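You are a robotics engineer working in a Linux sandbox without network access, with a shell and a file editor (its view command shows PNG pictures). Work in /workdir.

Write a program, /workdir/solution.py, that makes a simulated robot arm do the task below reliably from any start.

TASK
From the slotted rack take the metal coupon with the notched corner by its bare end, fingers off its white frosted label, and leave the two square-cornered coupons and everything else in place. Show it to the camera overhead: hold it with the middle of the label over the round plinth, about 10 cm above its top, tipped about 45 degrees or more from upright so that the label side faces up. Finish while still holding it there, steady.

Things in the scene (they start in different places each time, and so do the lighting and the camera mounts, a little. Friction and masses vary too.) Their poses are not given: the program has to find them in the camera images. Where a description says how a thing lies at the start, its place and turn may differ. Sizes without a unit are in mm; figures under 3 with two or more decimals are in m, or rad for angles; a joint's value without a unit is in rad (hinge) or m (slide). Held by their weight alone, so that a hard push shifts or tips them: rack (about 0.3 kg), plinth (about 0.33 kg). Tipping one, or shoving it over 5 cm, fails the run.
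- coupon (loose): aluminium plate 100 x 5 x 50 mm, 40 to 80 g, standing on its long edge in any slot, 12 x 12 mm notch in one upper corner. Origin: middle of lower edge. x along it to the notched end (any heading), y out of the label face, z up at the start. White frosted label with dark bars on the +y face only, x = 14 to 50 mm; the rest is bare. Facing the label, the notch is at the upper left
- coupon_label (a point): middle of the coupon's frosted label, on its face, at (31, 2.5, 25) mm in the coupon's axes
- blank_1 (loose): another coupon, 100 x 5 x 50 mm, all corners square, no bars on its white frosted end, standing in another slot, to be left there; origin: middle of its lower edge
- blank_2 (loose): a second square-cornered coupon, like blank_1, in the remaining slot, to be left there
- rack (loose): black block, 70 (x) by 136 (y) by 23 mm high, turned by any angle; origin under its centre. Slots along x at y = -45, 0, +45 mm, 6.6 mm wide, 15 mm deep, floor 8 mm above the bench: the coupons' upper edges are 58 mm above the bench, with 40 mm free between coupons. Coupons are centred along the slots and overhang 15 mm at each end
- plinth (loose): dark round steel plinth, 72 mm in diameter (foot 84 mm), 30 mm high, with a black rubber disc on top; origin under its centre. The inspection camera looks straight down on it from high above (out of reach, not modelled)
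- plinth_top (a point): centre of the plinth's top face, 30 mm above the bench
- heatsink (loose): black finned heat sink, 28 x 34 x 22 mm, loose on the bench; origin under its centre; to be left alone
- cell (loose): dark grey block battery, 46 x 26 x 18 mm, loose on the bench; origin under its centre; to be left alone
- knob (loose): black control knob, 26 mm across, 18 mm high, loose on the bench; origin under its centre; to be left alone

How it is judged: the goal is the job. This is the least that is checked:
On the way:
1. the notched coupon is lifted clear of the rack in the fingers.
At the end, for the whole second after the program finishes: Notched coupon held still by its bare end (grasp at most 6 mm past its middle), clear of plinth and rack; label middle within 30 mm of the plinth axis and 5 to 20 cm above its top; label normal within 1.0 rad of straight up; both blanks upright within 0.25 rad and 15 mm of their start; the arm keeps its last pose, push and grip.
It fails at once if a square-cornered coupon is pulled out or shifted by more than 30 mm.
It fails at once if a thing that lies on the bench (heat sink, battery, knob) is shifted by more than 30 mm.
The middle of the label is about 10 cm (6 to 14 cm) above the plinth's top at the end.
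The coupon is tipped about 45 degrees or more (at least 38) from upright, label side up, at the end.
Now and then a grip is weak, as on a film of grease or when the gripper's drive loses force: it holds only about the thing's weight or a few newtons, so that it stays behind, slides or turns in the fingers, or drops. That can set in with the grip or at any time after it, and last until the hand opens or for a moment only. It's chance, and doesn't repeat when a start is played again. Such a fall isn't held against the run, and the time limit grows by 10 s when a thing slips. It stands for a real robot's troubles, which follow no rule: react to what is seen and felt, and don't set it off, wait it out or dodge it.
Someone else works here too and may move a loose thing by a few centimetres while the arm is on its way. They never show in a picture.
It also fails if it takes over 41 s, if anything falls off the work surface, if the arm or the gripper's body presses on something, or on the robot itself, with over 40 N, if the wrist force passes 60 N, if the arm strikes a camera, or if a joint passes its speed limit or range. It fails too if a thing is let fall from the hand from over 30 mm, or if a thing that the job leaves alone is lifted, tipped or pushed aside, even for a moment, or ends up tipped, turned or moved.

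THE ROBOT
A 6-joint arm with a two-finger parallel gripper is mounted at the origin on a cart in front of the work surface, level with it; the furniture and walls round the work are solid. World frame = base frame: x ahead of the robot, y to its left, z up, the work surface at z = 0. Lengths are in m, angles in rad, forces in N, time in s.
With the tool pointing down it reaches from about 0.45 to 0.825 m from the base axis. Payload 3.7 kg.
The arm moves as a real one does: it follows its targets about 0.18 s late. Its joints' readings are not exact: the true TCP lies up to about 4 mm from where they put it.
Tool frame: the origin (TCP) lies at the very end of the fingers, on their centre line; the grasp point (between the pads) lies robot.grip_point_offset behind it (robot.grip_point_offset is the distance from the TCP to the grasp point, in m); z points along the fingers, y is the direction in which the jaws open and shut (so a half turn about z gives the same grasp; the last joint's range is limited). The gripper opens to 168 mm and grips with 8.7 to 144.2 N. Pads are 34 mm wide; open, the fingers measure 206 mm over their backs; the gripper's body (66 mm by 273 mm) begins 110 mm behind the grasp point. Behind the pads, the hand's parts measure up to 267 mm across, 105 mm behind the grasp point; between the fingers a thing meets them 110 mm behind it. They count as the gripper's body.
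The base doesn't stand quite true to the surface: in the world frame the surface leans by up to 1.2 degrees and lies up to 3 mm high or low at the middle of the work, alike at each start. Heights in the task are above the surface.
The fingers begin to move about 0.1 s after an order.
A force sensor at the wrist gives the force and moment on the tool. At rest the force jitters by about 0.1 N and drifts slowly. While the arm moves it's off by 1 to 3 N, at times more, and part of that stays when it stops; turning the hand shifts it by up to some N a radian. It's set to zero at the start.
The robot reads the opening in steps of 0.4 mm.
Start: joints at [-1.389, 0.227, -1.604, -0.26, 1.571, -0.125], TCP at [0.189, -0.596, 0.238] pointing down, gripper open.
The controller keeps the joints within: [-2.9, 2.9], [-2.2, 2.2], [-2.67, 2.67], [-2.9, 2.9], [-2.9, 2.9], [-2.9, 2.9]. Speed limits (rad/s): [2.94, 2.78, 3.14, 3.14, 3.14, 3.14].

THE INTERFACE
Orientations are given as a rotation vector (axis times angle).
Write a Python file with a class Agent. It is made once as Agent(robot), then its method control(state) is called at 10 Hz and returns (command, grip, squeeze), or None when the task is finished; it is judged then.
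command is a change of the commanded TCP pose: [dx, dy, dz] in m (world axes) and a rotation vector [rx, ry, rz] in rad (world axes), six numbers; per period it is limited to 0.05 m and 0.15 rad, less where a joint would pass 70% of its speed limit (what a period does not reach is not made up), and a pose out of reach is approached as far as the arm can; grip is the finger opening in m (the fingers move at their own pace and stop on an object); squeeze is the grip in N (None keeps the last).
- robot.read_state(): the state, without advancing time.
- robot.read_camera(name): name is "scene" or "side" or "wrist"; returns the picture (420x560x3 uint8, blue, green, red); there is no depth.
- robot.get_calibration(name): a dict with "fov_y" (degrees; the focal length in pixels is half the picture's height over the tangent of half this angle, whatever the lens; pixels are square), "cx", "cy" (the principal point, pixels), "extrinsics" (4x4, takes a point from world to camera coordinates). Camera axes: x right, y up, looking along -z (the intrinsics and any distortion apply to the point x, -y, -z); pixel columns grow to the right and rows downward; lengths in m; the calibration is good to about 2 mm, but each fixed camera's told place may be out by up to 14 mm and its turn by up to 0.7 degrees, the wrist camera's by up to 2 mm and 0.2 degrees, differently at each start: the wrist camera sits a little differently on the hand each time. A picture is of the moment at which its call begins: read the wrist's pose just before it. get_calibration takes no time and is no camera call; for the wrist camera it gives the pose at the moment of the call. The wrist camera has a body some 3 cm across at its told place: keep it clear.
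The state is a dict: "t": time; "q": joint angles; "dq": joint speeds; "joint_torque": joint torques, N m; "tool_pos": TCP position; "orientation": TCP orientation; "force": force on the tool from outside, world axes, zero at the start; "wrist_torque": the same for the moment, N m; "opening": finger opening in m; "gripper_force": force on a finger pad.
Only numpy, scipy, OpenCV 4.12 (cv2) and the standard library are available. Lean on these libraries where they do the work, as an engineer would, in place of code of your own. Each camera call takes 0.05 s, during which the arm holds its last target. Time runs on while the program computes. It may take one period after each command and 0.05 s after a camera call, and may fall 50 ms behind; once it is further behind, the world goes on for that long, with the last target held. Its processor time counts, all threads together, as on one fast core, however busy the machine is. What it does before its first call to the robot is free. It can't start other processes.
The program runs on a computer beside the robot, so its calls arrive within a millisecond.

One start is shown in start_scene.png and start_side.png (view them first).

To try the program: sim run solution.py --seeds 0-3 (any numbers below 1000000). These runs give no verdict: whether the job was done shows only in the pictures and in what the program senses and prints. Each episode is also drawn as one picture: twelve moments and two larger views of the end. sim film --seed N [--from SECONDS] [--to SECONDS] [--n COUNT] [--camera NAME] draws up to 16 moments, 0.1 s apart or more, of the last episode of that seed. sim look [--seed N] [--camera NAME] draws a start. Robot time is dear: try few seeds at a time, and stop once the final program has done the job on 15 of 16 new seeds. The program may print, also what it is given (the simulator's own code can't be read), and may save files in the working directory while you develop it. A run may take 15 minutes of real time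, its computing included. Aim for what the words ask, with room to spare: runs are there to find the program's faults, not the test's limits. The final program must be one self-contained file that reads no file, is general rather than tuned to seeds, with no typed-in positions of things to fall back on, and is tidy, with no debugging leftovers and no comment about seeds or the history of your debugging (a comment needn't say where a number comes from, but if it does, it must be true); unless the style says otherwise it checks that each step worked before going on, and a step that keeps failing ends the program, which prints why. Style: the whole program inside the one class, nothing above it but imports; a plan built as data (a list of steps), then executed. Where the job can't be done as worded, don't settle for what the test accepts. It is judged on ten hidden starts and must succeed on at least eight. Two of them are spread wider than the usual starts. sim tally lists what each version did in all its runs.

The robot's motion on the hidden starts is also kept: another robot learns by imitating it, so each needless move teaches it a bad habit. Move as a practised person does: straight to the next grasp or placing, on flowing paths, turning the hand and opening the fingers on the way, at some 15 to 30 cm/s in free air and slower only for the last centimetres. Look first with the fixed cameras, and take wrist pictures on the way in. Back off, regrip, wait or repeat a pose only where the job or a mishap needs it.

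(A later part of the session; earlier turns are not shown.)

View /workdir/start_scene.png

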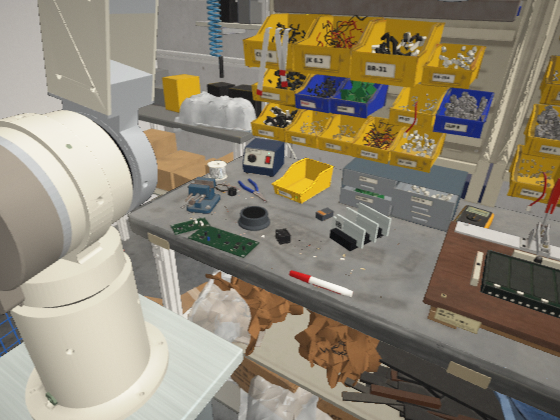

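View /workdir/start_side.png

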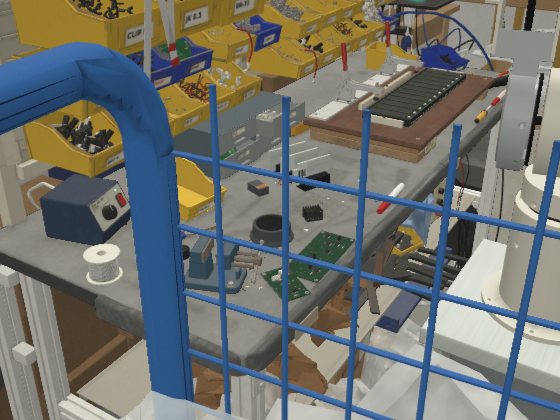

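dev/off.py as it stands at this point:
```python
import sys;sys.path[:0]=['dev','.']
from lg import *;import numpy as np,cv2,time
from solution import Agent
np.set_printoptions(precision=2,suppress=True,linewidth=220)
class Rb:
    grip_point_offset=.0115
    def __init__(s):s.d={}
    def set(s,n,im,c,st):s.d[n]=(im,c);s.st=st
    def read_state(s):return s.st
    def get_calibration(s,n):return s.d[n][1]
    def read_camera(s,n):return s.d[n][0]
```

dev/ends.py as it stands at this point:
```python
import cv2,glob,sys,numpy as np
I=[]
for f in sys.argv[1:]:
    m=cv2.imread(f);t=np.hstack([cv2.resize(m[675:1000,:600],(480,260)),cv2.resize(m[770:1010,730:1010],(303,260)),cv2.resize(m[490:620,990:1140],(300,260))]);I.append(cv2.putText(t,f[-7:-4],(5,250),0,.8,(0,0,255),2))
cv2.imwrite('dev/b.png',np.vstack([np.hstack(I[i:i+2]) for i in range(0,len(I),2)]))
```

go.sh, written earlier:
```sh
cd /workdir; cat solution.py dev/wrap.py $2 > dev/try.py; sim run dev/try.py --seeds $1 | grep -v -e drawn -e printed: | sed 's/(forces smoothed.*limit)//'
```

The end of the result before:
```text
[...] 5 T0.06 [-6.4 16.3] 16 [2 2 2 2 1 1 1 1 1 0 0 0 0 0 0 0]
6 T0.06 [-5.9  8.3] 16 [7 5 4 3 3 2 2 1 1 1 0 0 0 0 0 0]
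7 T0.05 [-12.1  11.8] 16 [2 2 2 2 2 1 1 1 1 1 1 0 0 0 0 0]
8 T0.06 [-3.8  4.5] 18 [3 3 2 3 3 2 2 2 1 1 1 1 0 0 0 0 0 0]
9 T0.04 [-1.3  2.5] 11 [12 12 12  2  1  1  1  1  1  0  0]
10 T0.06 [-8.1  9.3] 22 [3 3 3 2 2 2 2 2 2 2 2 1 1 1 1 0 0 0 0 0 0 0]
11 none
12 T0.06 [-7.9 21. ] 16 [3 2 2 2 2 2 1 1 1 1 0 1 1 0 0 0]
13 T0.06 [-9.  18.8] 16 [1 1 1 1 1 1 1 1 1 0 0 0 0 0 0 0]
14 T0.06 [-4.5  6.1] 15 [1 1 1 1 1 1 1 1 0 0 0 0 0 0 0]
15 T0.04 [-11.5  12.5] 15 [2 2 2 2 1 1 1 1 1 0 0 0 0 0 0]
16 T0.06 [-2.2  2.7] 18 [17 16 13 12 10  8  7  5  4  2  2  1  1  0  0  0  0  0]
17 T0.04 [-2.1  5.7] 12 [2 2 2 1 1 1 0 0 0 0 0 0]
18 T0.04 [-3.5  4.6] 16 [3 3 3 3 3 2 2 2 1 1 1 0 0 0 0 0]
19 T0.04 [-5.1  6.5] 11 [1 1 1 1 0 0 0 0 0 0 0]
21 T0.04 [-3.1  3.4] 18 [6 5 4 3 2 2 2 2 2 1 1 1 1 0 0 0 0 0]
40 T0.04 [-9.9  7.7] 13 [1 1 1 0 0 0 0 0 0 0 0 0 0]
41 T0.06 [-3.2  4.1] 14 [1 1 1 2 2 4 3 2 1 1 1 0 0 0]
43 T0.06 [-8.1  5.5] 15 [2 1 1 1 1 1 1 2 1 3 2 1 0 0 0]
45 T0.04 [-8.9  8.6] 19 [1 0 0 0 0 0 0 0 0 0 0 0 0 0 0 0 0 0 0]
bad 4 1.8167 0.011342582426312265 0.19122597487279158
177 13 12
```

```bash
cd /workdir; cat > dev/t21.py <<'E'
from off import *
d0=pickle.load(open(sorted(glob.glob('dev/start_*'))[0],'rb'));rows=[]
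for i in (16,9):
    L=load(i);P=[p for st,k,ps in L for p in ps]
    r=Rb();r.set('side',d0['side'][0]*0+100,d0['side'][1],P[0][3]);r.set(*P[1]);r.set(*P[0]);A=Agent(r);list(A.look());out=[]
    for p in P[2:]:
        if p[0]!='wrist':continue
        if p[3]['opening']<.02:break
        r.set(*p);v=A.snap('wrist');f=A.track_rack(v);print(i,f,A.rack*[1e3,1e3,1e3,57],np.round(A.fit_rack(v,A.rack)[1:],2))
        F=A.flat_frame(*A.rack);c=A.project(v,A.rack[:3]+[0,0,.04]).round();im=cv2.resize(cv2.getRectSubPix(p[1],(161,161),tuple(c)),None,fx=3,fy=3)
        for q in A.project(v,A.apply(F,A.rack_edges(A.apply(np.linalg.inv(F),v['eye']))[:,:3])): cv2.circle(im,np.int32((q-c+80.5)*3),1,(0,0,255),-1)
        out.append(im)
    rows.append(np.hstack([out[j] for j in np.linspace(1,len(out)-2,4).astype(int)]))
cv2.imwrite('dev/a.png',np.vstack(rows))
E
python3 dev/t21.py
```

View /workdir/dev/a.png

```text
16 True [ 559.8  -207.49  -15.27   70.09] [0.  0.5]
16 True [ 559.16 -208.25  -16.73   72.19] [0.67 0.85]
16 True [ 557.61 -210.88  -12.58   71.85] [0.62 0.95]
16 True [ 557.29 -212.45  -13.01   72.94] [0.64 0.83]
16 True [ 557.25 -214.29   -9.53   72.17] [0.73 0.84]
16 True [ 557.31 -215.76   -8.33   72.17] [0.77 0.89]
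16 True [ 557.24 -217.37   -7.88   72.11] [0.78 0.99]
16 True [ 557.53 -218.75   -7.86   72.1 ] [0.79 1.  ]
16 True [ 558.34 -219.98   -7.13   71.78] [0.8 1. ]
16 True [ 558.17 -222.09   -6.81   71.48] [0.71 1.  ]
16 True [ 558.36 -222.47   -8.74   71.43] [0.7  0.98]
16 True [ 558.12 -223.01   -8.61   71.47] [0.84 0.92]
16 True [ 558.11 -223.29   -8.89   71.48] [0.83 0.86]
16 True [ 557.74 -223.55   -9.07   71.47] [0.84 0.82]
16 True [ 557.56 -224.13   -8.31   71.38] [0.8  0.81]
16 True [ 557.32 -224.02   -8.42   71.44] [0.83 0.78]
16 True [ 557.55 -223.99   -7.41   71.39] [0.82 0.76]
16 True [ 557.65 -224.03   -6.98   71.41] [0.85 0.72]
9 False [ 480.53 -132.82   -0.01  124.98] [0.2  0.13]
9 True [ 479.59 -133.62   -4.92  125.31] [0.63 0.34]
9 True [ 479.26 -133.87   -5.4   126.09] [0.78 0.43]
9 True [ 479.44 -133.74   -5.95  125.78] [0.73 0.48]
9 True [ 471.27 -122.65   -5.74  125.14] [0.93 0.35]
9 True [ 471.11 -123.31   -5.39  125.47] [0.96 0.45]
9 True [ 471.21 -123.38   -5.9   125.32] [0.91 0.46]
9 True [ 471.25 -123.47   -6.38  125.36] [0.88 0.41]
9 True [ 471.2  -123.7    -6.12  125.29] [0.88 0.39]
9 True [ 471.31 -123.6    -6.61  125.29] [0.81 0.35]
9 True [ 471.51 -124.01   -6.28  125.37] [0.9 0.3]
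9 True [ 471.47 -124.17   -6.16  125.57] [0.9  0.27]
```

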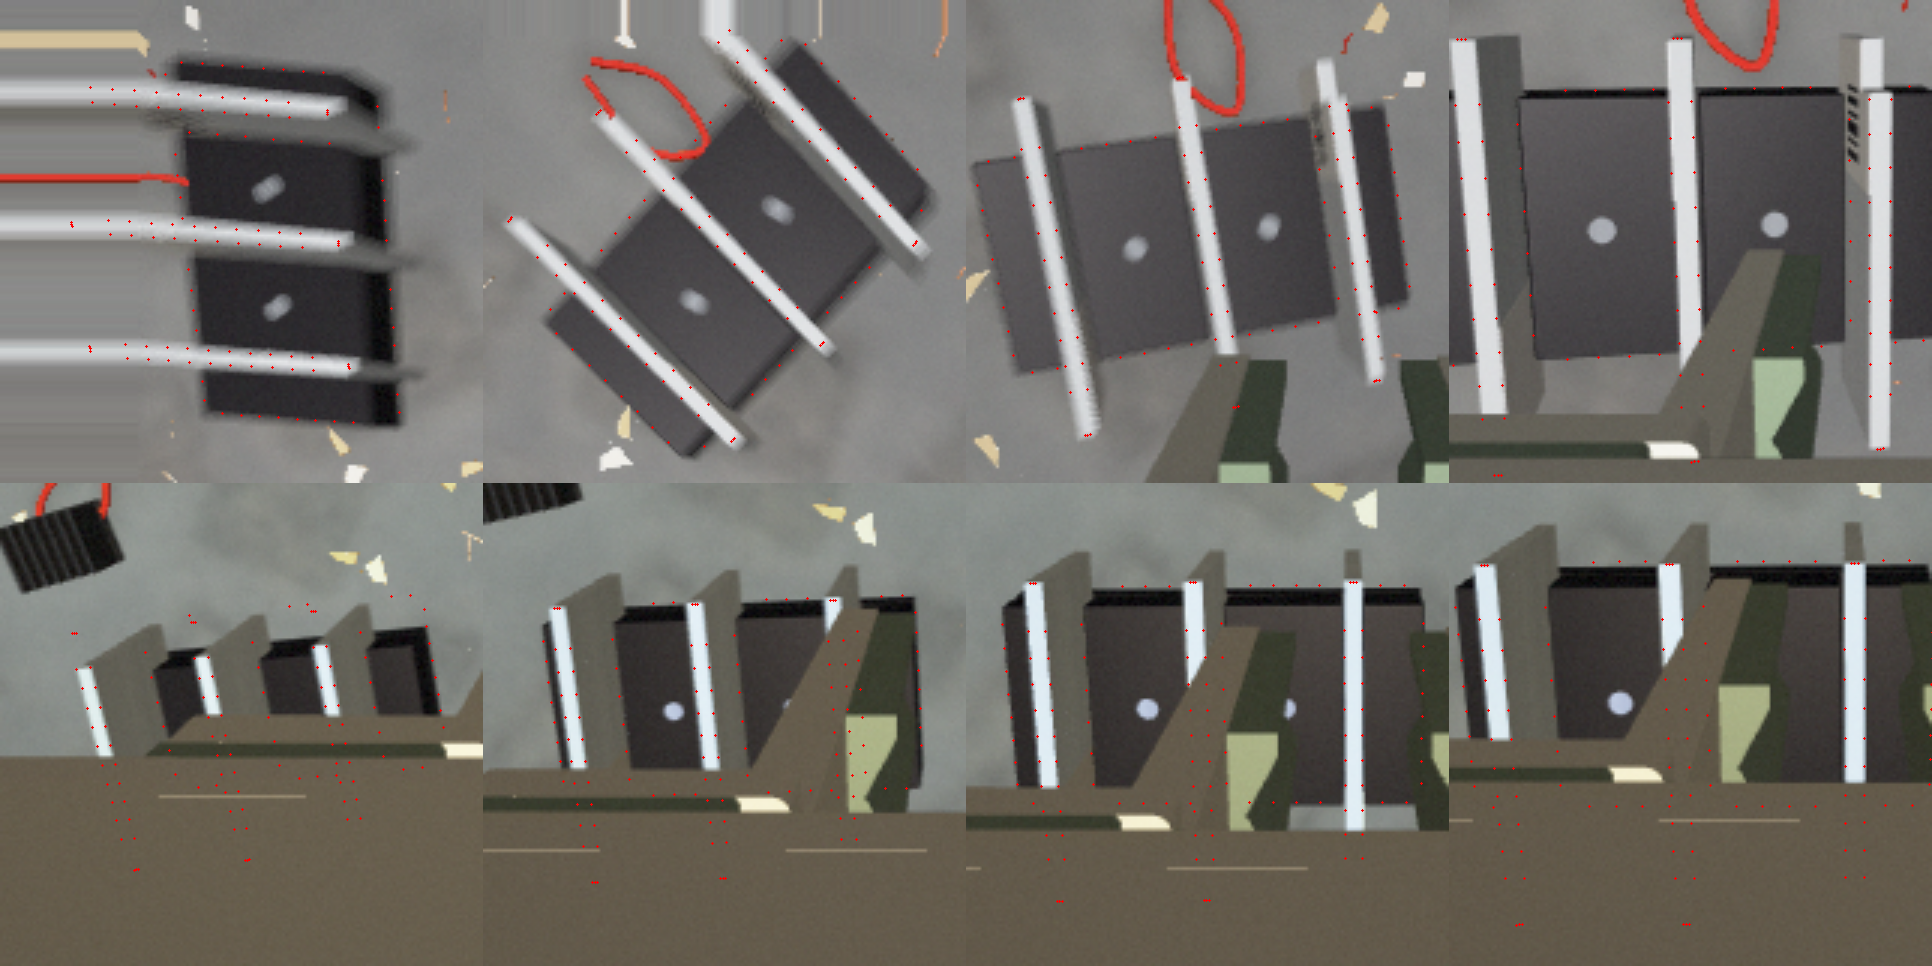

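```bash
cd /workdir; sim run solution.py --seeds 300-307 | sed 's/(forces smoothed.*limit)//' | grep -v -e printed: -e drawn; python3 dev/ends.py $(ls pics/film_*_30[0-7].png)
```

View /workdir/dev/b.png

```text
seed 300: ran (8.72 s, 0.07 s of it while the program computed)
  peaks : {'wrist_N': 2.53, 'joint_speed': 0.43}; upsets: ['plinth was moved 15 mm at 3.4 s']
    The label is shown over the plinth.
seed 301: ran (8.27 s, 0.12 s of it while the program computed)
  peaks : {'wrist_N': 2.99, 'joint_speed': 0.42}; upsets: ['plinth was moved 23 mm at 2.9 s']
    6.3 s, confirm: label off target
    The label is shown over the plinth.
seed 302: ran (7.22 s, 0.07 s of it while the program computed)
  peaks : {'wrist_N': 2.54, 'joint_speed': 0.36}; upsets: ['plinth was moved 35 mm at 2.4 s']
    The label is shown over the plinth.
seed 303: ran (7.77 s, 0.07 s of it while the program computed)
  peaks : {'wrist_N': 2.43, 'joint_speed': 0.27}
    The label is shown over the plinth.
seed 304: ran (7.57 s, 0.07 s of it while the program computed)
  peaks : {'wrist_N': 2.28, 'joint_speed': 0.42}
    The label is shown over the plinth.
seed 305: ran (8.26 s, 0.06 s of it while the program computed)
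  peaks : {'wrist_N': 2.5, 'joint_speed': 0.43}; upsets: ['plinth was moved 32 mm at 2.8 s']
    The label is shown over the plinth.
seed 306: ran (8.07 s, 0.07 s of it while the program computed)
  peaks : {'wrist_N': 3.04, 'joint_speed': 0.36}; upsets: ['plinth was moved 31 mm at 2.5 s']
    6.2 s, confirm: label off target
    The label is shown over the plinth.
seed 307: ran (9.32 s, 0.07 s of it while the program computed)
  peaks : {'wrist_N': 3.91, 'joint_speed': 0.3}
    4.5 s, lift: grip weak
    The label is shown over the plinth.
8 run
```

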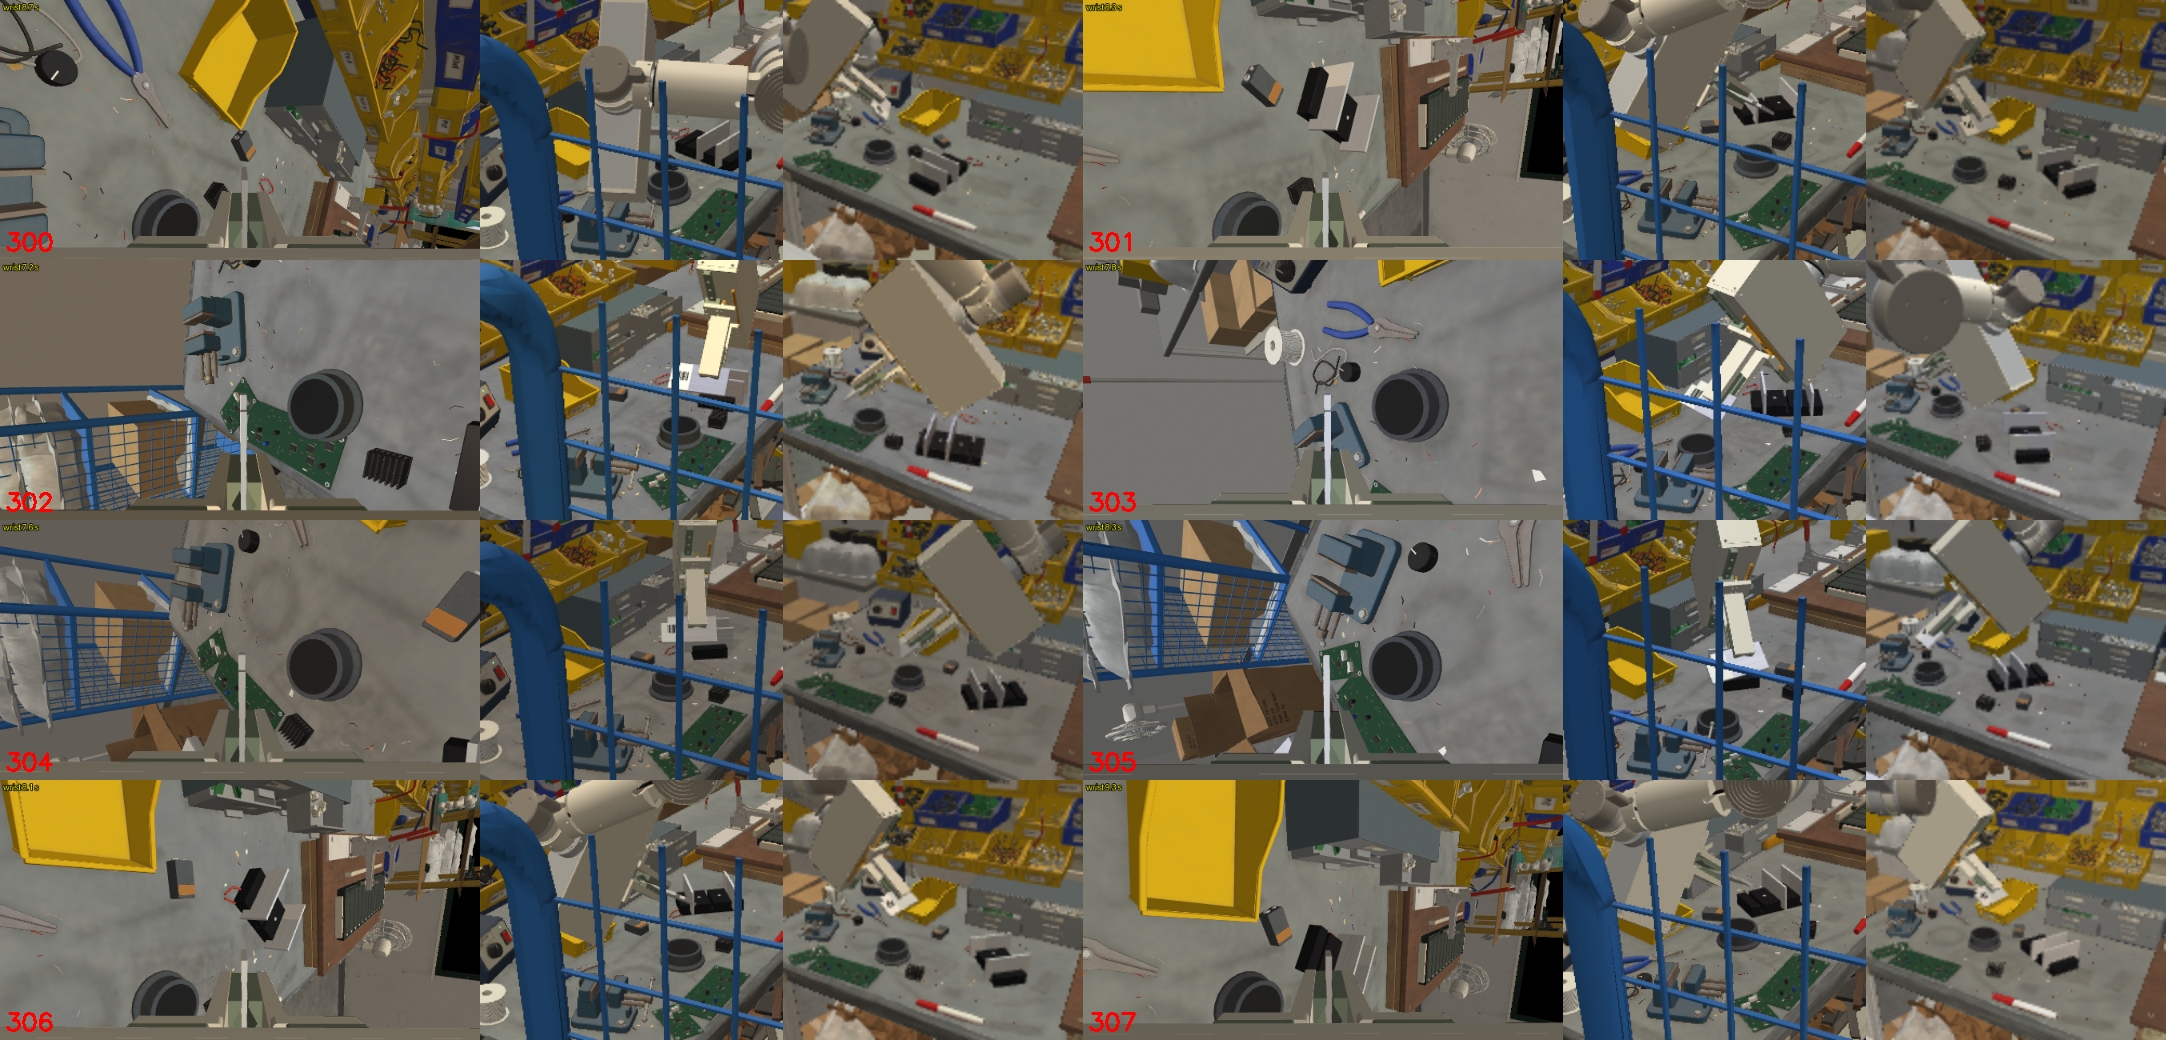

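```bash
cd /workdir; sh dev/go.sh 301,306; cat > dev/t22.py <<'E'
from off import *
np.set_printoptions(precision=1)
out=[]
d0=pickle.load(open(sorted(glob.glob('dev/start_*'))[0],'rb'))
for i in (-2,-1):
    L=load(i);j=[n for n,(st,k,ps) in enumerate(L) if n>3 and any(p[0]!='wrist' for p in ps)][0];p=L[j][2][-1];k=L[j][1]
    print([x[1]['plinth']*1e3 for x in L[j-14:j+1:2]])
    r=Rb();[r.set(n,*d0[n],d0['state']) for n in('scene','side')];r.set(*p);A=Agent(r);A.rack,A.plinth,A.held,A.notch=k['rack'],k['plinth'],L[j-1][1]['held'],k['notch']
    v=A.snap(p[0]);pl,f,s=A.locate_plinth(v,A.plinth[:2]-.045,A.plinth[:2]+.045);a,b=A.project(v,[pl,A.plinth]);print(f,s,a-b)
    c=A.project(v,A.state['tool_pos']-[0,0,.04]).round()-60
    im=cv2.resize(p[1][int(c[1]):int(c[1])+120,int(c[0]):int(c[0])+120],None,fx=6,fy=6,interpolation=cv2.INTER_CUBIC)
    for h,col in((A.held,(0,0,255)),(k['held'],(255,0,0))):
      for q in A.project(v,A.apply(A.tool()@h,A.coupon_edges((0,1,0))[:,:3]))+a-b: cv2.circle(im,np.int32((q-c+.5)*6),2,col,-1)
    for q in A.project(v,A.plinth_edges(v['eye']-pl)[:,:3]+pl): cv2.circle(im,np.int32((q-c+.5)*6),2,(0,255,0),-1)
    for q in A.project(v,A.apply(A.tool(),A.grid((-.017,.017),(-.0025,.0025,.02,-.02),[0])))+a-b: cv2.circle(im,np.int32((q-c+.5)*6),3,(255,0,255),-1)
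    out.append(im)
cv2.imwrite('dev/a.png',np.hstack(out))
E
python3 dev/t22.py
```

View /workdir/dev/a.png

```text
seed 301: ran (8.22 s, 0.07 s of it while the program computed)
  peaks : {'wrist_N': 2.99, 'joint_speed': 0.42}; upsets: ['plinth was moved 23 mm at 2.9 s']
    confirm t=6.3 label off [ -9.2318 -12.3332   7.5597] tip 51 votes [-5.4  6.6] F 50 room 0.057 lean 0.00
    6.3 s, confirm: label off target
    confirm t=6.9 label off [-0.2324 -0.2393  1.3461] tip 51 votes [-5.4  6.6] F 50 room 0.061 lean 0.00
    The label is shown over the plinth.
seed 306: ran (8.07 s, 0.07 s of it while the program computed)
  peaks : {'wrist_N': 3.04, 'joint_speed': 0.36}; upsets: ['plinth was moved 31 mm at 2.5 s']
    confirm t=6.2 label off [12.8619  3.0555  1.4055] tip 51 votes [-3.4  2.1] F 50 room 0.054 lean 0.00
    6.2 s, confirm: label off target
    confirm t=6.7 label off [2.9317 2.5705 6.668 ] tip 51 votes [-3.4  2.1] F 50 room 0.068 lean 0.00
    The label is shown over the plinth.
2 run
[array([467.1, -18.9,  -0. ]), array([467.1, -18.9,  -0. ]), array([467.1, -18.9,  -0. ]), array([467.1, -18.9,  -0. ]), array([467.1, -18.9,  -0. ]), array([467.1, -18.9,  -0. ]), array([478.1,  -5.9,  -2.6]), array([476.4,  -7.9,  -6.4])]
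1.0 0.5208333333333334 [-0.6  0. ]
[array([492.8,   3.2,  -0. ]), array([492.8,   3.2,  -0. ]), array([492.8,   3.2,  -0. ]), array([492.8,   3.2,  -0. ]), array([492.8,   3.2,  -0. ]), array([492.8,   3.2,  -0. ]), array([492.8,   3.2,  -0. ]), array([479.2,  -1.2,  -1.4])]
1.0 0.3958333333333333 [ 0.8 -0.2]
```

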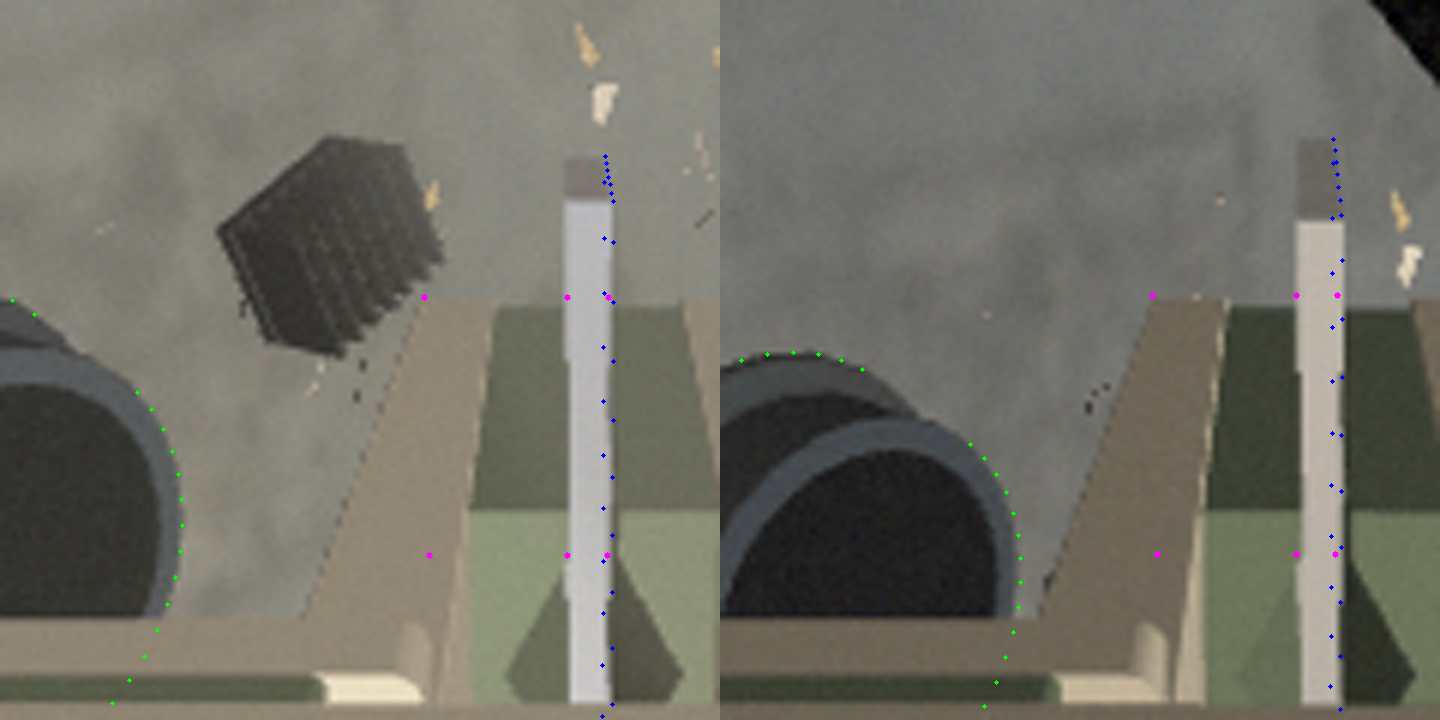

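```bash
cd /workdir && wc -l solution.py && cat solution.py
```

```text
967 solution.py
import cv2
import numpy as np
from scipy.optimize import least_squares
from scipy.spatial.transform import Rotation


class Agent:
    """Takes the notched coupon from the rack and shows its label over the plinth.

    A hand pose is a 6-vector: TCP position, tilt from pointing down (a rotation vector in the
    world's xy plane) and heading of the tool's x axis, the side on which the wrist camera sits.
    The rack's pose is (x, y, z, yaw) and the plinth's (x, y, z). All other poses are 4x4 matrices.
    """

    SLOTS = (-0.045, 0.0, 0.045)
    SLOT_FLOOR, RACK_TOP, EDGE_TOP, PLINTH_TOP = 0.008, 0.023, 0.058, 0.030
    LABEL = np.array([0.031, 0.0025, 0.025])                              # in the coupon's axes
    BARCODE = np.array([0.0285, 0.0025, 0.026])
    BENCH = np.array([[0.33, -0.38], [0.70, 0.22]])                       # the area that is searched
    SHELF = ((0.105, 0.125, 0.305, 0.340), (0.655, 0.738, 0.738, 0.680))  # heights, furthest free x at each
    CAMERA = np.array([0.081, -0.003, -0.220])                            # wrist camera in the tool's axes

    GRASP_X, GRASP_Z = -0.017, 0.035                                      # grasp point in the coupon's axes
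    SLOT_OPENING, WIDE_OPENING = 0.028, 0.058
    SQUEEZE, WEAK_GRIP = 50.0, 15.0
    SHOW_HEIGHT, SHOW_TILT = 0.102, np.radians(51)
    FLIP_PITCH = np.radians(50)

    def __init__(self, robot):
        cv2.setNumThreads(1)
        self.robot = robot
        self.state = robot.read_state()
        self.pose = self.pose_of(self.tool())  # the point reached on the path
        self.rate = np.zeros(6)
        self.lean = 0.0                        # extra tilt that keeps the hand off the shelf
        self.sent = self.pose.copy()           # the commanded pose: path plus lean
        self.grip = self.state["opening"]
        self.pictures = 0                      # taken in this period
        self.camera_shift = 0.0
        self.eyes = {name: np.linalg.inv(robot.get_calibration(name)["extrinsics"])[:3, 3] for name in ("scene", "side")}

        self.rack = self.plinth = None
        self.rack_seen_at = self.plinth_seen_at = -np.inf
        self.votes = np.zeros((3, 2))          # evidence for the notch at each slot and end
        self.notch = None
        self.touched = False                   # from then on the coupon may have left its place
        self.slide = 0.0                       # of the coupon along its slot
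        self.coupon = None                     # in the world, where it was last seen at rest
        self.lying = False                     # dropped, and so to be gripped across its width
        self.held = None                       # the coupon in the tool's axes
        self.style = self.styled_for = None    # heading and pitch of the grasp, and the place they suit

        # "then" follows a step whose checks pass; "on" says what follows each complaint, until "tries" are used up.
        self.plan = [
            {"name": "look", "do": self.look, "then": "reach", "tries": 3,
             "on": {"rack not seen": "look", "plinth not seen": "look"}},
            {"name": "reach", "do": self.reach, "then": "grasp", "tries": 3,
             "on": {"rack not seen": "find", "notch unclear": "find"}},
            {"name": "grasp", "do": self.grasp, "then": "lift", "tries": 4,
             "on": {"rack moved": "back out", "way blocked": "back out", "coupon missed": "back out"}},
            {"name": "lift", "do": self.lift, "then": "show", "tries": 5,
             "on": {"grip weak": "reseat", "coupon lost": "back out"}},
            {"name": "show", "do": self.show, "then": "confirm", "tries": 3,
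             "on": {"coupon lost": "back out"}},
            {"name": "confirm", "do": self.confirm, "then": None, "tries": 5,
             "on": {"coupon lost": "find", "label off target": "show", "plinth not seen": "confirm",
                    "coupon not steady": "confirm"}},
            # Only after a mishap:
            {"name": "reseat", "do": self.reseat, "then": "grasp", "tries": 1,
             "on": {"fingers stay shut": None}},
            {"name": "back out", "do": self.back_out, "then": "grasp", "tries": 5,
             "on": {"coupon not in its slot": "find"}},
            {"name": "find", "do": self.find, "then": "reach", "tries": 6,
             "on": {"coupon has dropped": "pick up", "coupon not seen": "find"}},
            {"name": "pick up", "do": self.pick_up, "then": "turn over", "tries": 3,
             "on": {"way blocked": "back out", "coupon missed": "back out"}},
            {"name": "turn over", "do": self.turn_over, "then": "lift", "tries": 2,
             "on": {"coupon lost": "back out", "way blocked": "back out", "coupon missed": "back out"}},
        ]
        self.commands = self.execute()

    def control(self, state):
        self.state = state
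        self.pictures = 0
        command = next(self.commands, None)
        return None if command is None else (command, self.grip, self.SQUEEZE)

    def execute(self):
        """Runs the plan. A step yields commands, and returns a complaint if a check fails."""
        steps = {step["name"]: step for step in self.plan}
        failures = dict.fromkeys(steps, 0)
        name = self.plan[0]["name"]
        while name is not None:
            step = steps[name]
            complaint = yield from step["do"]()
            if complaint is None:
                name = step["then"]
                continue
            print(f"{self.state['t']:.1f} s, {name}: {complaint}")
            failures[name] += 1
            if failures[name] >= step["tries"] or step["on"][complaint] is None:
                print(f"Giving up in step '{name}': {complaint}.")
                return
            name = step["on"][complaint]
        print("The label is shown over the plinth.")

    # ---- steps

    def look(self):
        self.calibrate_wrist()
        rack_fit = plinth_fit = 0
        for name in ("scene", "side"):
            view = self.snap(name)
            rack, fit, _ = self.locate_rack(view, *self.BENCH, 0.0, np.arange(0, np.pi, np.pi / 32))
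            if fit > rack_fit + 0.15:
                self.rack, self.votes, rack_fit = rack, np.zeros((3, 2)), fit
                self.count_notch(view)
            if self.rack is not None:
                plinth, fit, _ = self.locate_plinth(self.without_rack(view), *self.BENCH)
                if fit > plinth_fit + 0.15:
                    self.plinth, plinth_fit = plinth, fit
            if min(rack_fit, plinth_fit) > 0.55:
                break
        if min(rack_fit, plinth_fit) < 0.4:
            yield self.stay()
            return "rack not seen" if rack_fit < 0.4 else "plinth not seen"

    def reach(self):
        self.grip = self.SLOT_OPENING
        self.style = None
        yield from self.glide(lambda: self.grasp_pose(above=0.05), 0.2, (0, 0, -0.08), self.watch_rack)
        if self.state["t"] - self.rack_seen_at > 1.0:
            return "rack not seen"
        second, best = np.sort(self.votes.ravel())[-2:]
        if best < 0.5 or best - second < 1.0:
            return "notch unclear"

    def grasp(self):
        place, guard = self.coupon[:2, 3].copy(), self.guard(12)

        def watch():
            self.watch_rack()
            return "rack moved" if np.linalg.norm(self.coupon[:2, 3] - place) > 0.007 else guard()

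        complaint = yield from self.glide(self.grasp_pose, 0.07, watch=watch)
        return complaint or (yield from self.close())

    def close(self):
        self.grip, self.touched = 0.0, True
        for period in range(12):
            yield self.stay()
            if period >= 2 and (self.state["gripper_force"] > 1 or self.state["opening"] < 0.002):
                break
        self.held = np.linalg.inv(self.tool()) @ self.coupon
        self.held[1, 3] = -(self.held[1, :3] @ (0, 0, 0.025))
        if abs(self.state["opening"] - self.thickness()) > (0.004 if self.lying else 0.002):
            return "coupon missed"

    def lift(self):
        start = self.state["tool_pos"][2]
        goal = self.pose + (0, 0, 0.06, 0, 0, 0)
        goal[2] = max(goal[2], self.rack[2] + 0.09)

        def watch():
            complaint = self.watch_hand()
            seated = not self.lying and self.state["tool_pos"][2] - start < 0.006
            if not complaint and seated and self.state["gripper_force"] < self.WEAK_GRIP:
                return "grip weak"
            return complaint

        return (yield from self.glide(lambda: goal, 0.09, (0, 0, 0.12), watch))

    def show(self):
        heading = self.choose_show()
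        return (yield from self.glide(lambda: self.show_pose(heading), 0.16, watch=self.watch_hand))

    def confirm(self):
        """Checks, once the arm has caught up, that the coupon is steady and its label where it should be."""
        before, steady = None, False
        for period in range(12):
            view = self.snap("wrist")
            now = self.coupon_pixels(view)
            steady = period >= 2 and np.mean(np.abs(now - before) > 30) < 0.01 and self.state["gripper_force"] > 0.2
            before = now
            self.track_plinth(view)
            if self.lost():
                return "coupon lost"
            if steady:
                break
            yield self.stay()
        if not steady:
            return "coupon not steady"
        if self.state["t"] - self.plinth_seen_at > 1.0 and self.in_sight(self.plinth):
            return "plinth not seen"
        self.measure_hold()
        if self.lost():
            return "coupon lost"
        coupon = self.tool() @ self.held
        if np.linalg.norm(self.apply(coupon, self.LABEL) - self.show_point()) > 0.012 or coupon[2, 1] < np.sin(np.radians(45)):
            return "label off target"

    def reseat(self):
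        """Breaks off the lift while the coupon is still in its slot, and lets go for a fresh grip.

        The hand goes no lower until the fingers are open, as the grip may come back at any time.
        """
        self.held = None
        self.grip = 0.018
        self.rate = np.zeros(6)
        yield self.step(np.r_[0, 0, min(0, self.state["tool_pos"][2] + 0.01 - self.pose[2]), 0, 0, 0], 0.1)[0]
        for _ in range(10):
            if self.state["opening"] > 0.008:
                return None
            yield self.stay()
        return "fingers stay shut"

    def back_out(self):
        """Opens the fingers, rises straight up until they are over the coupons, and looks at the slot."""
        self.held = None
        self.grip = self.WIDE_OPENING if self.lying else self.SLOT_OPENING
        goal = self.pose.copy()
        goal[2] = max(goal[2], self.rack[2] + 0.085)
        yield from self.glide(lambda: goal, 0.1)
        if not self.lying:
            yield self.stay()
            if self.in_slot(self.snap("wrist")):
                yield from self.glide(lambda: self.grasp_pose(above=0.05), 0.15, (0, 0, -0.05), self.watch_rack)
                return None
        return "coupon not in its slot"

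    def find(self):
        """Looks down on the place where the coupon should be, or where it may have fallen."""
        fell_at = self.state["tool_pos"][:2]
        self.held = None
        self.grip = self.WIDE_OPENING
        for _ in range(3):
            goal = np.r_[np.clip(fell_at[0] - 0.04, 0.44, 0.54), fell_at[1], 0.16, 0, 0, 0]
            yield from self.glide(lambda: goal, 0.15)
            yield self.stay()
            view = self.snap("wrist")
            self.track_plinth(view)
            if self.in_slot(view):
                self.lying = False
                return None
            coupon, whole = self.locate_lying(view)
            if coupon is not None and whole:
                self.coupon, self.lying = coupon, True
                self.style = self.choose_pick(view)
                return "coupon has dropped"
            if coupon is None:
                coupon, _ = self.locate_lying(self.snap("scene"))
            fell_at = self.rack[:2] if coupon is None else self.apply(coupon, (0, 0, 0.025))[:2]
        return "coupon not seen"

    def pick_up(self):
        """Grips the lying coupon across its width, with the fingertips feeling their way down to the bench."""
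        yield from self.glide(lambda: self.pick_pose(0.04), 0.12, (0, 0, -0.03), self.watch_lying)
        complaint = yield from self.glide(lambda: self.pick_pose(0.004), 0.035, watch=self.guard(8))
        if complaint:
            return complaint
        # The bench is so stiff that the last millimetres must be crept.
        touched, down = self.guard(4), self.turn(self.pose)[:, 2]
        for _ in range(35):
            if touched() or self.state["gripper_force"] > 0.2:
                yield self.step(np.r_[-0.0015 * down, 0, 0, 0], 0.1)[0]
                break
            if (self.pick_pose(0.001)[:3] - self.state["tool_pos"]) @ down < 0:
                break
            yield self.step(np.r_[0.0002 * down, 0, 0, 0], 0.1)[0]
        return (yield from self.close())

    def turn_over(self):
        """Regrips a coupon that was picked up label down, so that the hand can swing the label upwards.

        It is laid on the plinth with its bare end over the rim, and gripped again with the hand pitched.
        """
        if self.coupon[2, 1] > 0:
            return None
        yaw = self.choose_laying()

        def over(height):
            return self.pose_of(self.on_plinth(yaw) @ np.linalg.inv(self.held)) + (0, 0, height, 0, 0, 0)

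        complaint = yield from self.lift()
        complaint = complaint or (yield from self.glide(lambda: over(0.05), 0.12, (0, 0, -0.04), self.watch_hand))
        complaint = complaint or (yield from self.glide(lambda: over(0.006), 0.05, watch=self.guard(8)))
        if complaint:
            return complaint
        yield self.stay()
        self.coupon, self.held = self.on_plinth(yaw), None
        self.grip = self.WIDE_OPENING
        for _ in range(3):
            yield self.stay()
        self.watch_lying()
        pitched = self.pitched_pose(self.coupon)
        self.rate[2] = 0.03
        complaint = yield from self.glide(lambda: pitched, 0.1, watch=self.guard(12))
        yield self.stay()
        return complaint or (yield from self.close())

    def guard(self, limit):
        """A check that complains once the wrist force has changed by this much from what it is now."""
        start = self.state["force"]
        return lambda: "way blocked" if np.linalg.norm(self.state["force"] - start) > limit else None

    # ---- keeping track of things

    def thickness(self):
        return 0.05 if self.lying else 0.005

    def lost(self):
        return self.state["opening"] < 0.6 * self.thickness()

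    def watch_rack(self):
        if self.in_sight(np.r_[self.rack[:2], self.EDGE_TOP]):
            view = self.snap("wrist")
            self.track_rack(view)
            self.place_coupon()
            self.track_plinth(view)

    def watch_lying(self):
< truncated lines 323-749 >
...red, cv2.TM_CCOEFF_NORMED)[0]
        at = match[1:-1].argmax() + 1
        if match[at] > 0.8:
            shift = at - 12 + 0.5 * (match[at + 1] - match[at - 1]) / (2 * match[at] - match[at - 1] - match[at + 1])
            self.camera_shift += shift / 2 * np.linalg.norm(pads[1] - pads[0]) / (right[0] - left[0])

    # ---- seeing the rack

    def rack_boxes(self):
        coupons = [((-0.05, y - 0.0025, self.SLOT_FLOOR), (0.05, y + 0.0025, self.EDGE_TOP)) for y in self.SLOTS]
        return [((-0.035, -0.068, 0), (0.035, 0.068, self.RACK_TOP))] + coupons

    def rack_edges(self, eye):
        """Rows for fit_edges of the rack's and the coupons' level edges; the last column is the slot, or -1."""
        upper, lower = [], []
        for slot, y in enumerate(self.SLOTS):
            for s in (-1, 1):
                upper += [(x, y + s * 0.0025, self.EDGE_TOP, 0, s, 0, 1, 0, 0, 1, slot) for x in np.linspace(-0.036, 0.036, 10)]
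                if self.notch != (slot, s) and not (self.slide and slot == self.notch[0]):
                    upper += [(s * 0.05, y + d, self.EDGE_TOP, s, 0, 0, 0, 1, 0, 1, slot) for d in (-0.0008, 0, 0.0008)]
                if s * (eye[1] - y) > 0.12 * eye[2]:
                    lower += [(x, y + s * 0.0026, self.RACK_TOP, 0, s, 0, 1, 0, 0, 1, -1) for x in np.linspace(-0.028, 0.028, 6)]
        for s in (-1, 1):
            z = 0 if s * eye[0] > 0.035 else self.RACK_TOP
            lower += [(s * 0.035, y * k, z, s, 0, 0, 0, 1, 0, -1, -1) for y in (0.01, 0.018, 0.026, 0.034, 0.055, 0.063) for k in (-1, 1)]
            z = 0 if s * eye[1] > 0.068 else self.RACK_TOP
            lower += [(x, s * 0.068, z, 0, s, 0, 1, 0, 0, -1, -1) for x in np.linspace(-0.028, 0.028, 8)]
        lower = np.array(lower)
        return np.vstack([upper, lower[~self.blocked(lower[:, :3], eye, self.rack_boxes()[1:])]])

    def fit_rack(self, view, start):
        """The rack's pose, the share of its edges that fit, and the share that are in clear view."""
        trust = (20, 20, 300 if view["name"] == "wrist" else 3000, 1)
        rack, rows, clear, found, good = self.fit_edges(view, self.rack_edges, lambda p: self.flat_frame(*p), start, trust)
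        fit = good.sum() / max(found.sum() + 0.5 * (clear & ~found).sum(), 10)
        for slot in range(3):  # A fit that is out by one slot matches most edges, but leaves a coupon unexplained.
            mine = clear & (rows[:, 10] == slot)
            filled = view["name"] == "wrist" and not (self.touched and slot == self.notch[0])
            if filled and mine.sum() > 10 and good[mine].mean() < 0.15:
                fit = 0.0
        return rack, fit, clear.mean()

    def locate_rack(self, view, low, high, z, yaws):
        """Slides the rack's edges over top-down maps for each yaw, and fits the best few places."""
        cell, rim = 0.0025, 33
        maps = {}
        for level in (0, self.RACK_TOP, self.EDGE_TOP):
            light, shade, clear = self.top_down(view, low - rim * cell, high + rim * cell, z + level, cell)
            clear = cv2.erode(np.float32(clear), None)
            slopes = [cv2.Sobel(light, -1, *axis, scale=0.25) * clear for axis in ((1, 0), (0, 1))]
            size = np.maximum(cv2.magnitude(*slopes), 0.3)
            # An edge of the rack counts for more where there is something black beside it.
            weight = 1 if level == self.EDGE_TOP else 0.4 + cv2.dilate(np.clip((0.8 - shade) / 0.25, 0, 1), None)
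            maps[level] = [slope / size * weight for slope in slopes]
        height, width = np.subtract(clear.shape, 2 * rim)
        places = []
        for yaw in yaws:
            pose = self.flat_frame(*(low + high) / 2, z, yaw)
            rows = self.rack_edges(self.apply(np.linalg.inv(pose), view["eye"]))
            cells = np.round((rows[:, :2] @ pose[:2, :2].T) / cell).astype(int) + rim
            score, brighter = np.zeros((height, width), np.float32), {}
            for (column, row), level, inward in zip(cells, rows[:, 2], -rows[:, 3:5] * rows[:, 9:10] @ pose[:2, :2].T):
                key = (level, *inward)
                if key not in brighter:
                    brighter[key] = cv2.addWeighted(maps[level][0], inward[0], maps[level][1], inward[1], 0)
                score += brighter[key][row:row + height, column:column + width]
            _, peak, _, at = cv2.minMaxLoc(score)
            places.append((peak / len(rows), *(low + np.array(at) * cell), z, yaw))
        fits = [self.fit_rack(view, np.array(place[1:])) for place in sorted(places)[-3:]]
        return max(fits, key=lambda fit: fit[1] * np.sqrt(fit[2]))

    def notch_votes(self, view, rack):
        """For each slot and end, how much better a notch and a barcode explain the picture than a blank end does."""
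        pose = self.flat_frame(*rack)
        eye = self.apply(np.linalg.inv(pose), view["eye"])
        votes = np.zeros((3, 2))
        for slot, y in enumerate(self.SLOTS):
            for column, end in enumerate((-1, 1)):
                xs, ys = end * np.linspace(0.0395, 0.0485, 7), y + np.array([-0.001, 0, 0.001])
                top, floor = self.grid(xs, ys, [self.EDGE_TOP]), self.grid(xs, ys, [self.EDGE_TOP - 0.012])
                plain = self.grid(end * np.linspace(0.01, 0.034, 7), ys, [self.EDGE_TOP])
                bars = self.grid(end * np.linspace(0.022, 0.035, 7), [y + end * 0.0026], (0.029, 0.034, 0.039))
                face = bars - (end * 0.026, 0, 0)
                grey, clear = self.read(view, self.apply(pose, np.stack([top, floor, plain, bars, face])))
                if clear[2].sum() >= 5:
                    lit = 1 - 2 * np.clip(np.abs(1 - grey / max(np.median(grey[2][clear[2]]), 1)) / 0.2, 0, 1)
                    # Only rays that tell the two apart count: through the square corner but past the notch's floor, and the reverse.
                    through = eye + (top - eye) * (floor[0, 2] - eye[2]) / (top[0, 2] - eye[2])
                    back = eye + (floor - eye) * (top[0, 2] - eye[2]) / (floor[0, 2] - eye[2])
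                    past_floor = (np.abs(through[:, 1] - y) > 0.0035) | (np.abs(end * through[:, 0] - 0.044) > 0.007)
                    past_top = (np.abs(back[:, 1] - y) > 0.0035) | (end * back[:, 0] > 0.051)
                    past_top &= ~self.blocked(floor, eye, [((-0.038, y - 0.0025, 0), (0.038, y + 0.0025, self.EDGE_TOP))])
                    votes[slot, column] = np.mean(lit[1] * (past_top & clear[1]) - lit[0] * (past_floor & clear[0]))
                facing = end * (eye[1] - y) > 0.25 * eye[2]
                if facing and clear[3:].all() and not self.blocked(np.vstack([bars, face]), eye, self.rack_boxes()[1:]).any():
                    votes[slot, column] += np.clip((0.88 - grey[3].mean() / max(np.median(grey[4]), 1)) / 0.1, -1, 1)
        return votes

    # ---- seeing the plinth

    def plinth_edges(self, eye):
        """The outline: the top's rim on the side away from the eye, the foot's where that sticks out."""
        angles = np.linspace(0, 2 * np.pi, 48, endpoint=False)
        out = np.c_[np.cos(angles), np.sin(angles), 0 * angles]
        top_reach = out[:, :2] @ eye[:2] * -self.PLINTH_TOP / (eye[2] - self.PLINTH_TOP) + 0.036 * eye[2] / (eye[2] - self.PLINTH_TOP)
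        points = np.where(top_reach[:, None] > 0.043, 0.036 * out + (0, 0, self.PLINTH_TOP), 0.042 * out + (0, 0, 0.001))
        return np.c_[points, out, np.cross(out, (0, 0, 1)), -np.ones(len(out))]

    def locate_plinth(self, view, low, high):
        """The plinth's place, the share of its outline that fits, and the share that is in clear view."""
        cell, rim, z = 0.003, 25, 0.0 if self.plinth is None else self.plinth[2]
        _, shade, clear = self.top_down(view, low - rim * cell, high + rim * cell, z + self.PLINTH_TOP, cell)
        dark = np.clip((0.9 - shade) / 0.25, 0, 1) * clear
        foot = (view["eye"][:2] - (low + high) / 2) * self.PLINTH_TOP / view["eye"][2]
        spots = self.grid(np.arange(-36, 37) * cell, np.arange(-36, 37) * cell, [0])[:, :2]
        radius = np.linalg.norm(spots, axis=1)
        outside = np.minimum(radius - 0.036, np.linalg.norm(spots - foot, axis=1) - 0.04)
        (inner, inner_seen), (outer, outer_seen) = ([self.mean_under(image, part, cell) for image in (dark, clear)]
                                                    for part in (spots[radius < 0.031], spots[(outside > 0.001) & (outside < 0.009)]))
        score = inner / np.maximum(inner_seen, 0.3) - (outer + np.maximum(0.3 - outer_seen, 0)) / np.maximum(outer_seen, 0.3)
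        score = np.ascontiguousarray(score[rim:-rim, rim:-rim])
        guesses, fits = [] if self.plinth is None else [self.plinth[:2]], []
        while len(guesses) < 4 and (not guesses or score.max() > 0.4):
            at = cv2.minMaxLoc(score)[3]
            guesses.append(low + np.array(at) * cell)
            cv2.circle(score, at, 10, 0, -1)
        trust = (20, 20, 500 if view["name"] == "wrist" else 1e4)
        for guess in guesses:
            place, _, clear, _, good = self.fit_edges(view, self.plinth_edges, lambda p: self.flat_frame(*p, 0), np.r_[guess, z], trust)
            fits.append((place, good.sum() / max(clear.sum(), 1), clear.mean()))
        return max(fits, key=lambda fit: fit[1] * np.sqrt(fit[2]))

    # ---- seeing the coupon away from its slot

    def coupon_edges(self, eye):
        """Rows for fit_edges of the outline of the face that is turned to the eye."""
        y = np.copysign(0.0025, eye[1])
        rows = [(x, y, z, 0, 0, s, 1, 0, 0, 1) for z, s, stop in ((0, -1, 0.046), (0.05, 1, 0.034)) for x in np.linspace(-0.046, stop, 13)]
        rows += [(x, y, z, s, 0, 0, 0, 0, 1, 1) for x, s, stop in ((-0.05, -1, 0.046), (0.05, 1, 0.034)) for z in np.linspace(0.004, stop, 7)]
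        rows += [(x, y, 0.038, 0, 0, 1, 1, 0, 0, 1) for x in (0.042, 0.046)] + [(0.038, y, z, 1, 0, 0, 0, 0, 1, 1) for z in (0.042, 0.046)]
        return np.array(rows)

    def face_up(self, up):
        """The coupon lying on the plane z = 0 with its middle over the origin, label up (1) or down (-1)."""
        return self.frame((0, 0.025 * up, 0.0025), [[1, 0, 0], [0, 0, -up], [0, up, 0]])

    def fit_lying(self, view, coupon):
        """The lying coupon's pose, the share of its outline that fits, and the share that is in clear view."""
        middle = self.frame((0, 0, 0.025), np.eye(3))

        def pose_for(p):
            return coupon @ middle @ self.frame(p[:3], cv2.Rodrigues(p[3:])[0]) @ np.linalg.inv(middle)

        change, _, clear, _, good = self.fit_edges(view, self.coupon_edges, pose_for, np.zeros(6), (20, 100, 20, 8, 1, 8))
        return pose_for(change), good.sum() / max(clear.sum(), 1), clear.mean()

    def locate_lying(self, view):
        """The pose of a bright plate lying on the bench, or None, and whether enough of it was seen to be sure."""
        cell, z = 0.003, self.rack[2] + 0.005
        view = self.without_rack(view)
        low, high = self.BENCH + [[0, 0], [0, 0.1]]
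        light, _, clear = self.top_down(view, low, high, z, cell)
        bright = np.clip((light - 1.1) / 0.15, 0, 1) * clear
        spots = self.grid(np.arange(-0.06, 0.061, cell), np.arange(-0.036, 0.037, cell), [0])
        outside = np.max(np.abs(spots[:, :2]) - (0.05, 0.025), axis=1)
        places = []
        for yaw in np.arange(0, np.pi, np.pi / 24):
            inner, outer = (self.mean_under(bright, self.apply(self.flat_frame(0, 0, 0, yaw), part), cell)
                            for part in (spots[outside < 0], spots[outside > 0.002]))
            _, peak, _, at = cv2.minMaxLoc(inner - outer)
            places.append((peak, *(low + np.array(at) * cell), yaw))
        peak, x, y, yaw = max(places)
        if peak < 0.4:
            return None, False
        fits = []
        for half_turn in (0, np.pi):
            for up in (1, -1):
                coupon, fit, seen = self.fit_lying(view, self.flat_frame(x, y, self.rack[2], yaw + half_turn) @ self.face_up(up))
                notch = self.grid((0.042, 0.046), [0.0025 * up], (0.042, 0.046))
                grey, clear = self.read(view, self.apply(coupon, np.stack([notch, notch - (0.03, 0, 0)])))
                cut = clear.all() * (1 - grey[0].mean() / max(grey[1].mean(), 1))
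                fits.append((fit + cut, coupon, fit > 0.7 and seen > 0.7 and cut > 0.12))
        return max(fits, key=lambda fit: fit[0])[1:]

    def coupon_pixels(self, view):
        """Grey levels over the held coupon and just past its ends, which change if it moves in the fingers."""
        spots = self.grid(np.linspace(-0.052, 0.052, 60), [0], (0.0, 0.025, 0.05))
        return self.read(view, self.apply(self.tool() @ self.held, spots))[0]

    def measure_hold(self):
        """Looks at the label face with the better placed fixed camera; corrects the hold if the coupon has slid or turned."""
        view = self.snap(self.label_camera(self.tool()[:3, :3])[1])
        # The wrist camera has the plinth's true place; shifting the picture to match takes out this camera's error.
        plinth, fit, seen = self.locate_plinth(view, self.plinth[:2] - 0.045, self.plinth[:2] + 0.045)
        if fit < 0.5 or seen < 0.25:
            return
        there, here = self.project(view, [plinth, self.plinth])
        view["P"][:2] += np.outer(there - here, view["P"][2])
        self.mask(view)

        # Pairs of points, the first of which should be the brighter: across the outline, and beside and on the barcode.
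        rows = self.coupon_edges((0, 1, 0))
        ring = np.array([(np.cos(a), 0, np.sin(a)) for a in np.linspace(0, 2 * np.pi, 20, endpoint=False)])
        probes = self.apply(self.held, np.stack([np.vstack([rows[:, :3] - 0.003 * rows[:, 3:6], self.BARCODE + 0.0135 * ring]),
                                                 np.vstack([rows[:, :3] + 0.003 * rows[:, 3:6], self.BARCODE + 0.004 * ring])]))
        view["grey"] = cv2.blur(view["grey"], (3, 3))
        pivot = np.array([0, 0, -self.robot.grip_point_offset])
        shifts = self.grid(np.arange(-8, 9) * 0.003, [0], np.arange(-4, 12) * 0.003)
        turns = Rotation.from_euler("y", np.arange(-96, 97, 6)[:, None], degrees=True)
        contrast = []
        for turn in turns.as_matrix():
            grey, clear = self.read(view, self.apply(self.tool(), ((probes - pivot) @ turn.T + pivot)[:, None] + shifts[:, None]))
            contrast.append(np.clip((grey[0] - grey[1]) / (0.2 * grey.max(0) + 1), -1, 1) * clear.all(0))
        scores = np.mean(contrast, 2)
        unmoved = scores[turns.magnitude() < 0.11][:, np.linalg.norm(shifts, axis=1) < 0.008].max()
        best_turn, best_shift = np.unravel_index(scores.argmax(), scores.shape)
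        barcode = contrast[best_turn][best_shift, len(rows):].mean()
        if scores.max() > max(0.3, unmoved + (0.15 if barcode > 0.3 else 0.2)):
            turn = turns[int(best_turn)].as_matrix()
            self.held = self.frame(pivot - turn @ pivot + shifts[best_shift], turn) @ self.held
```

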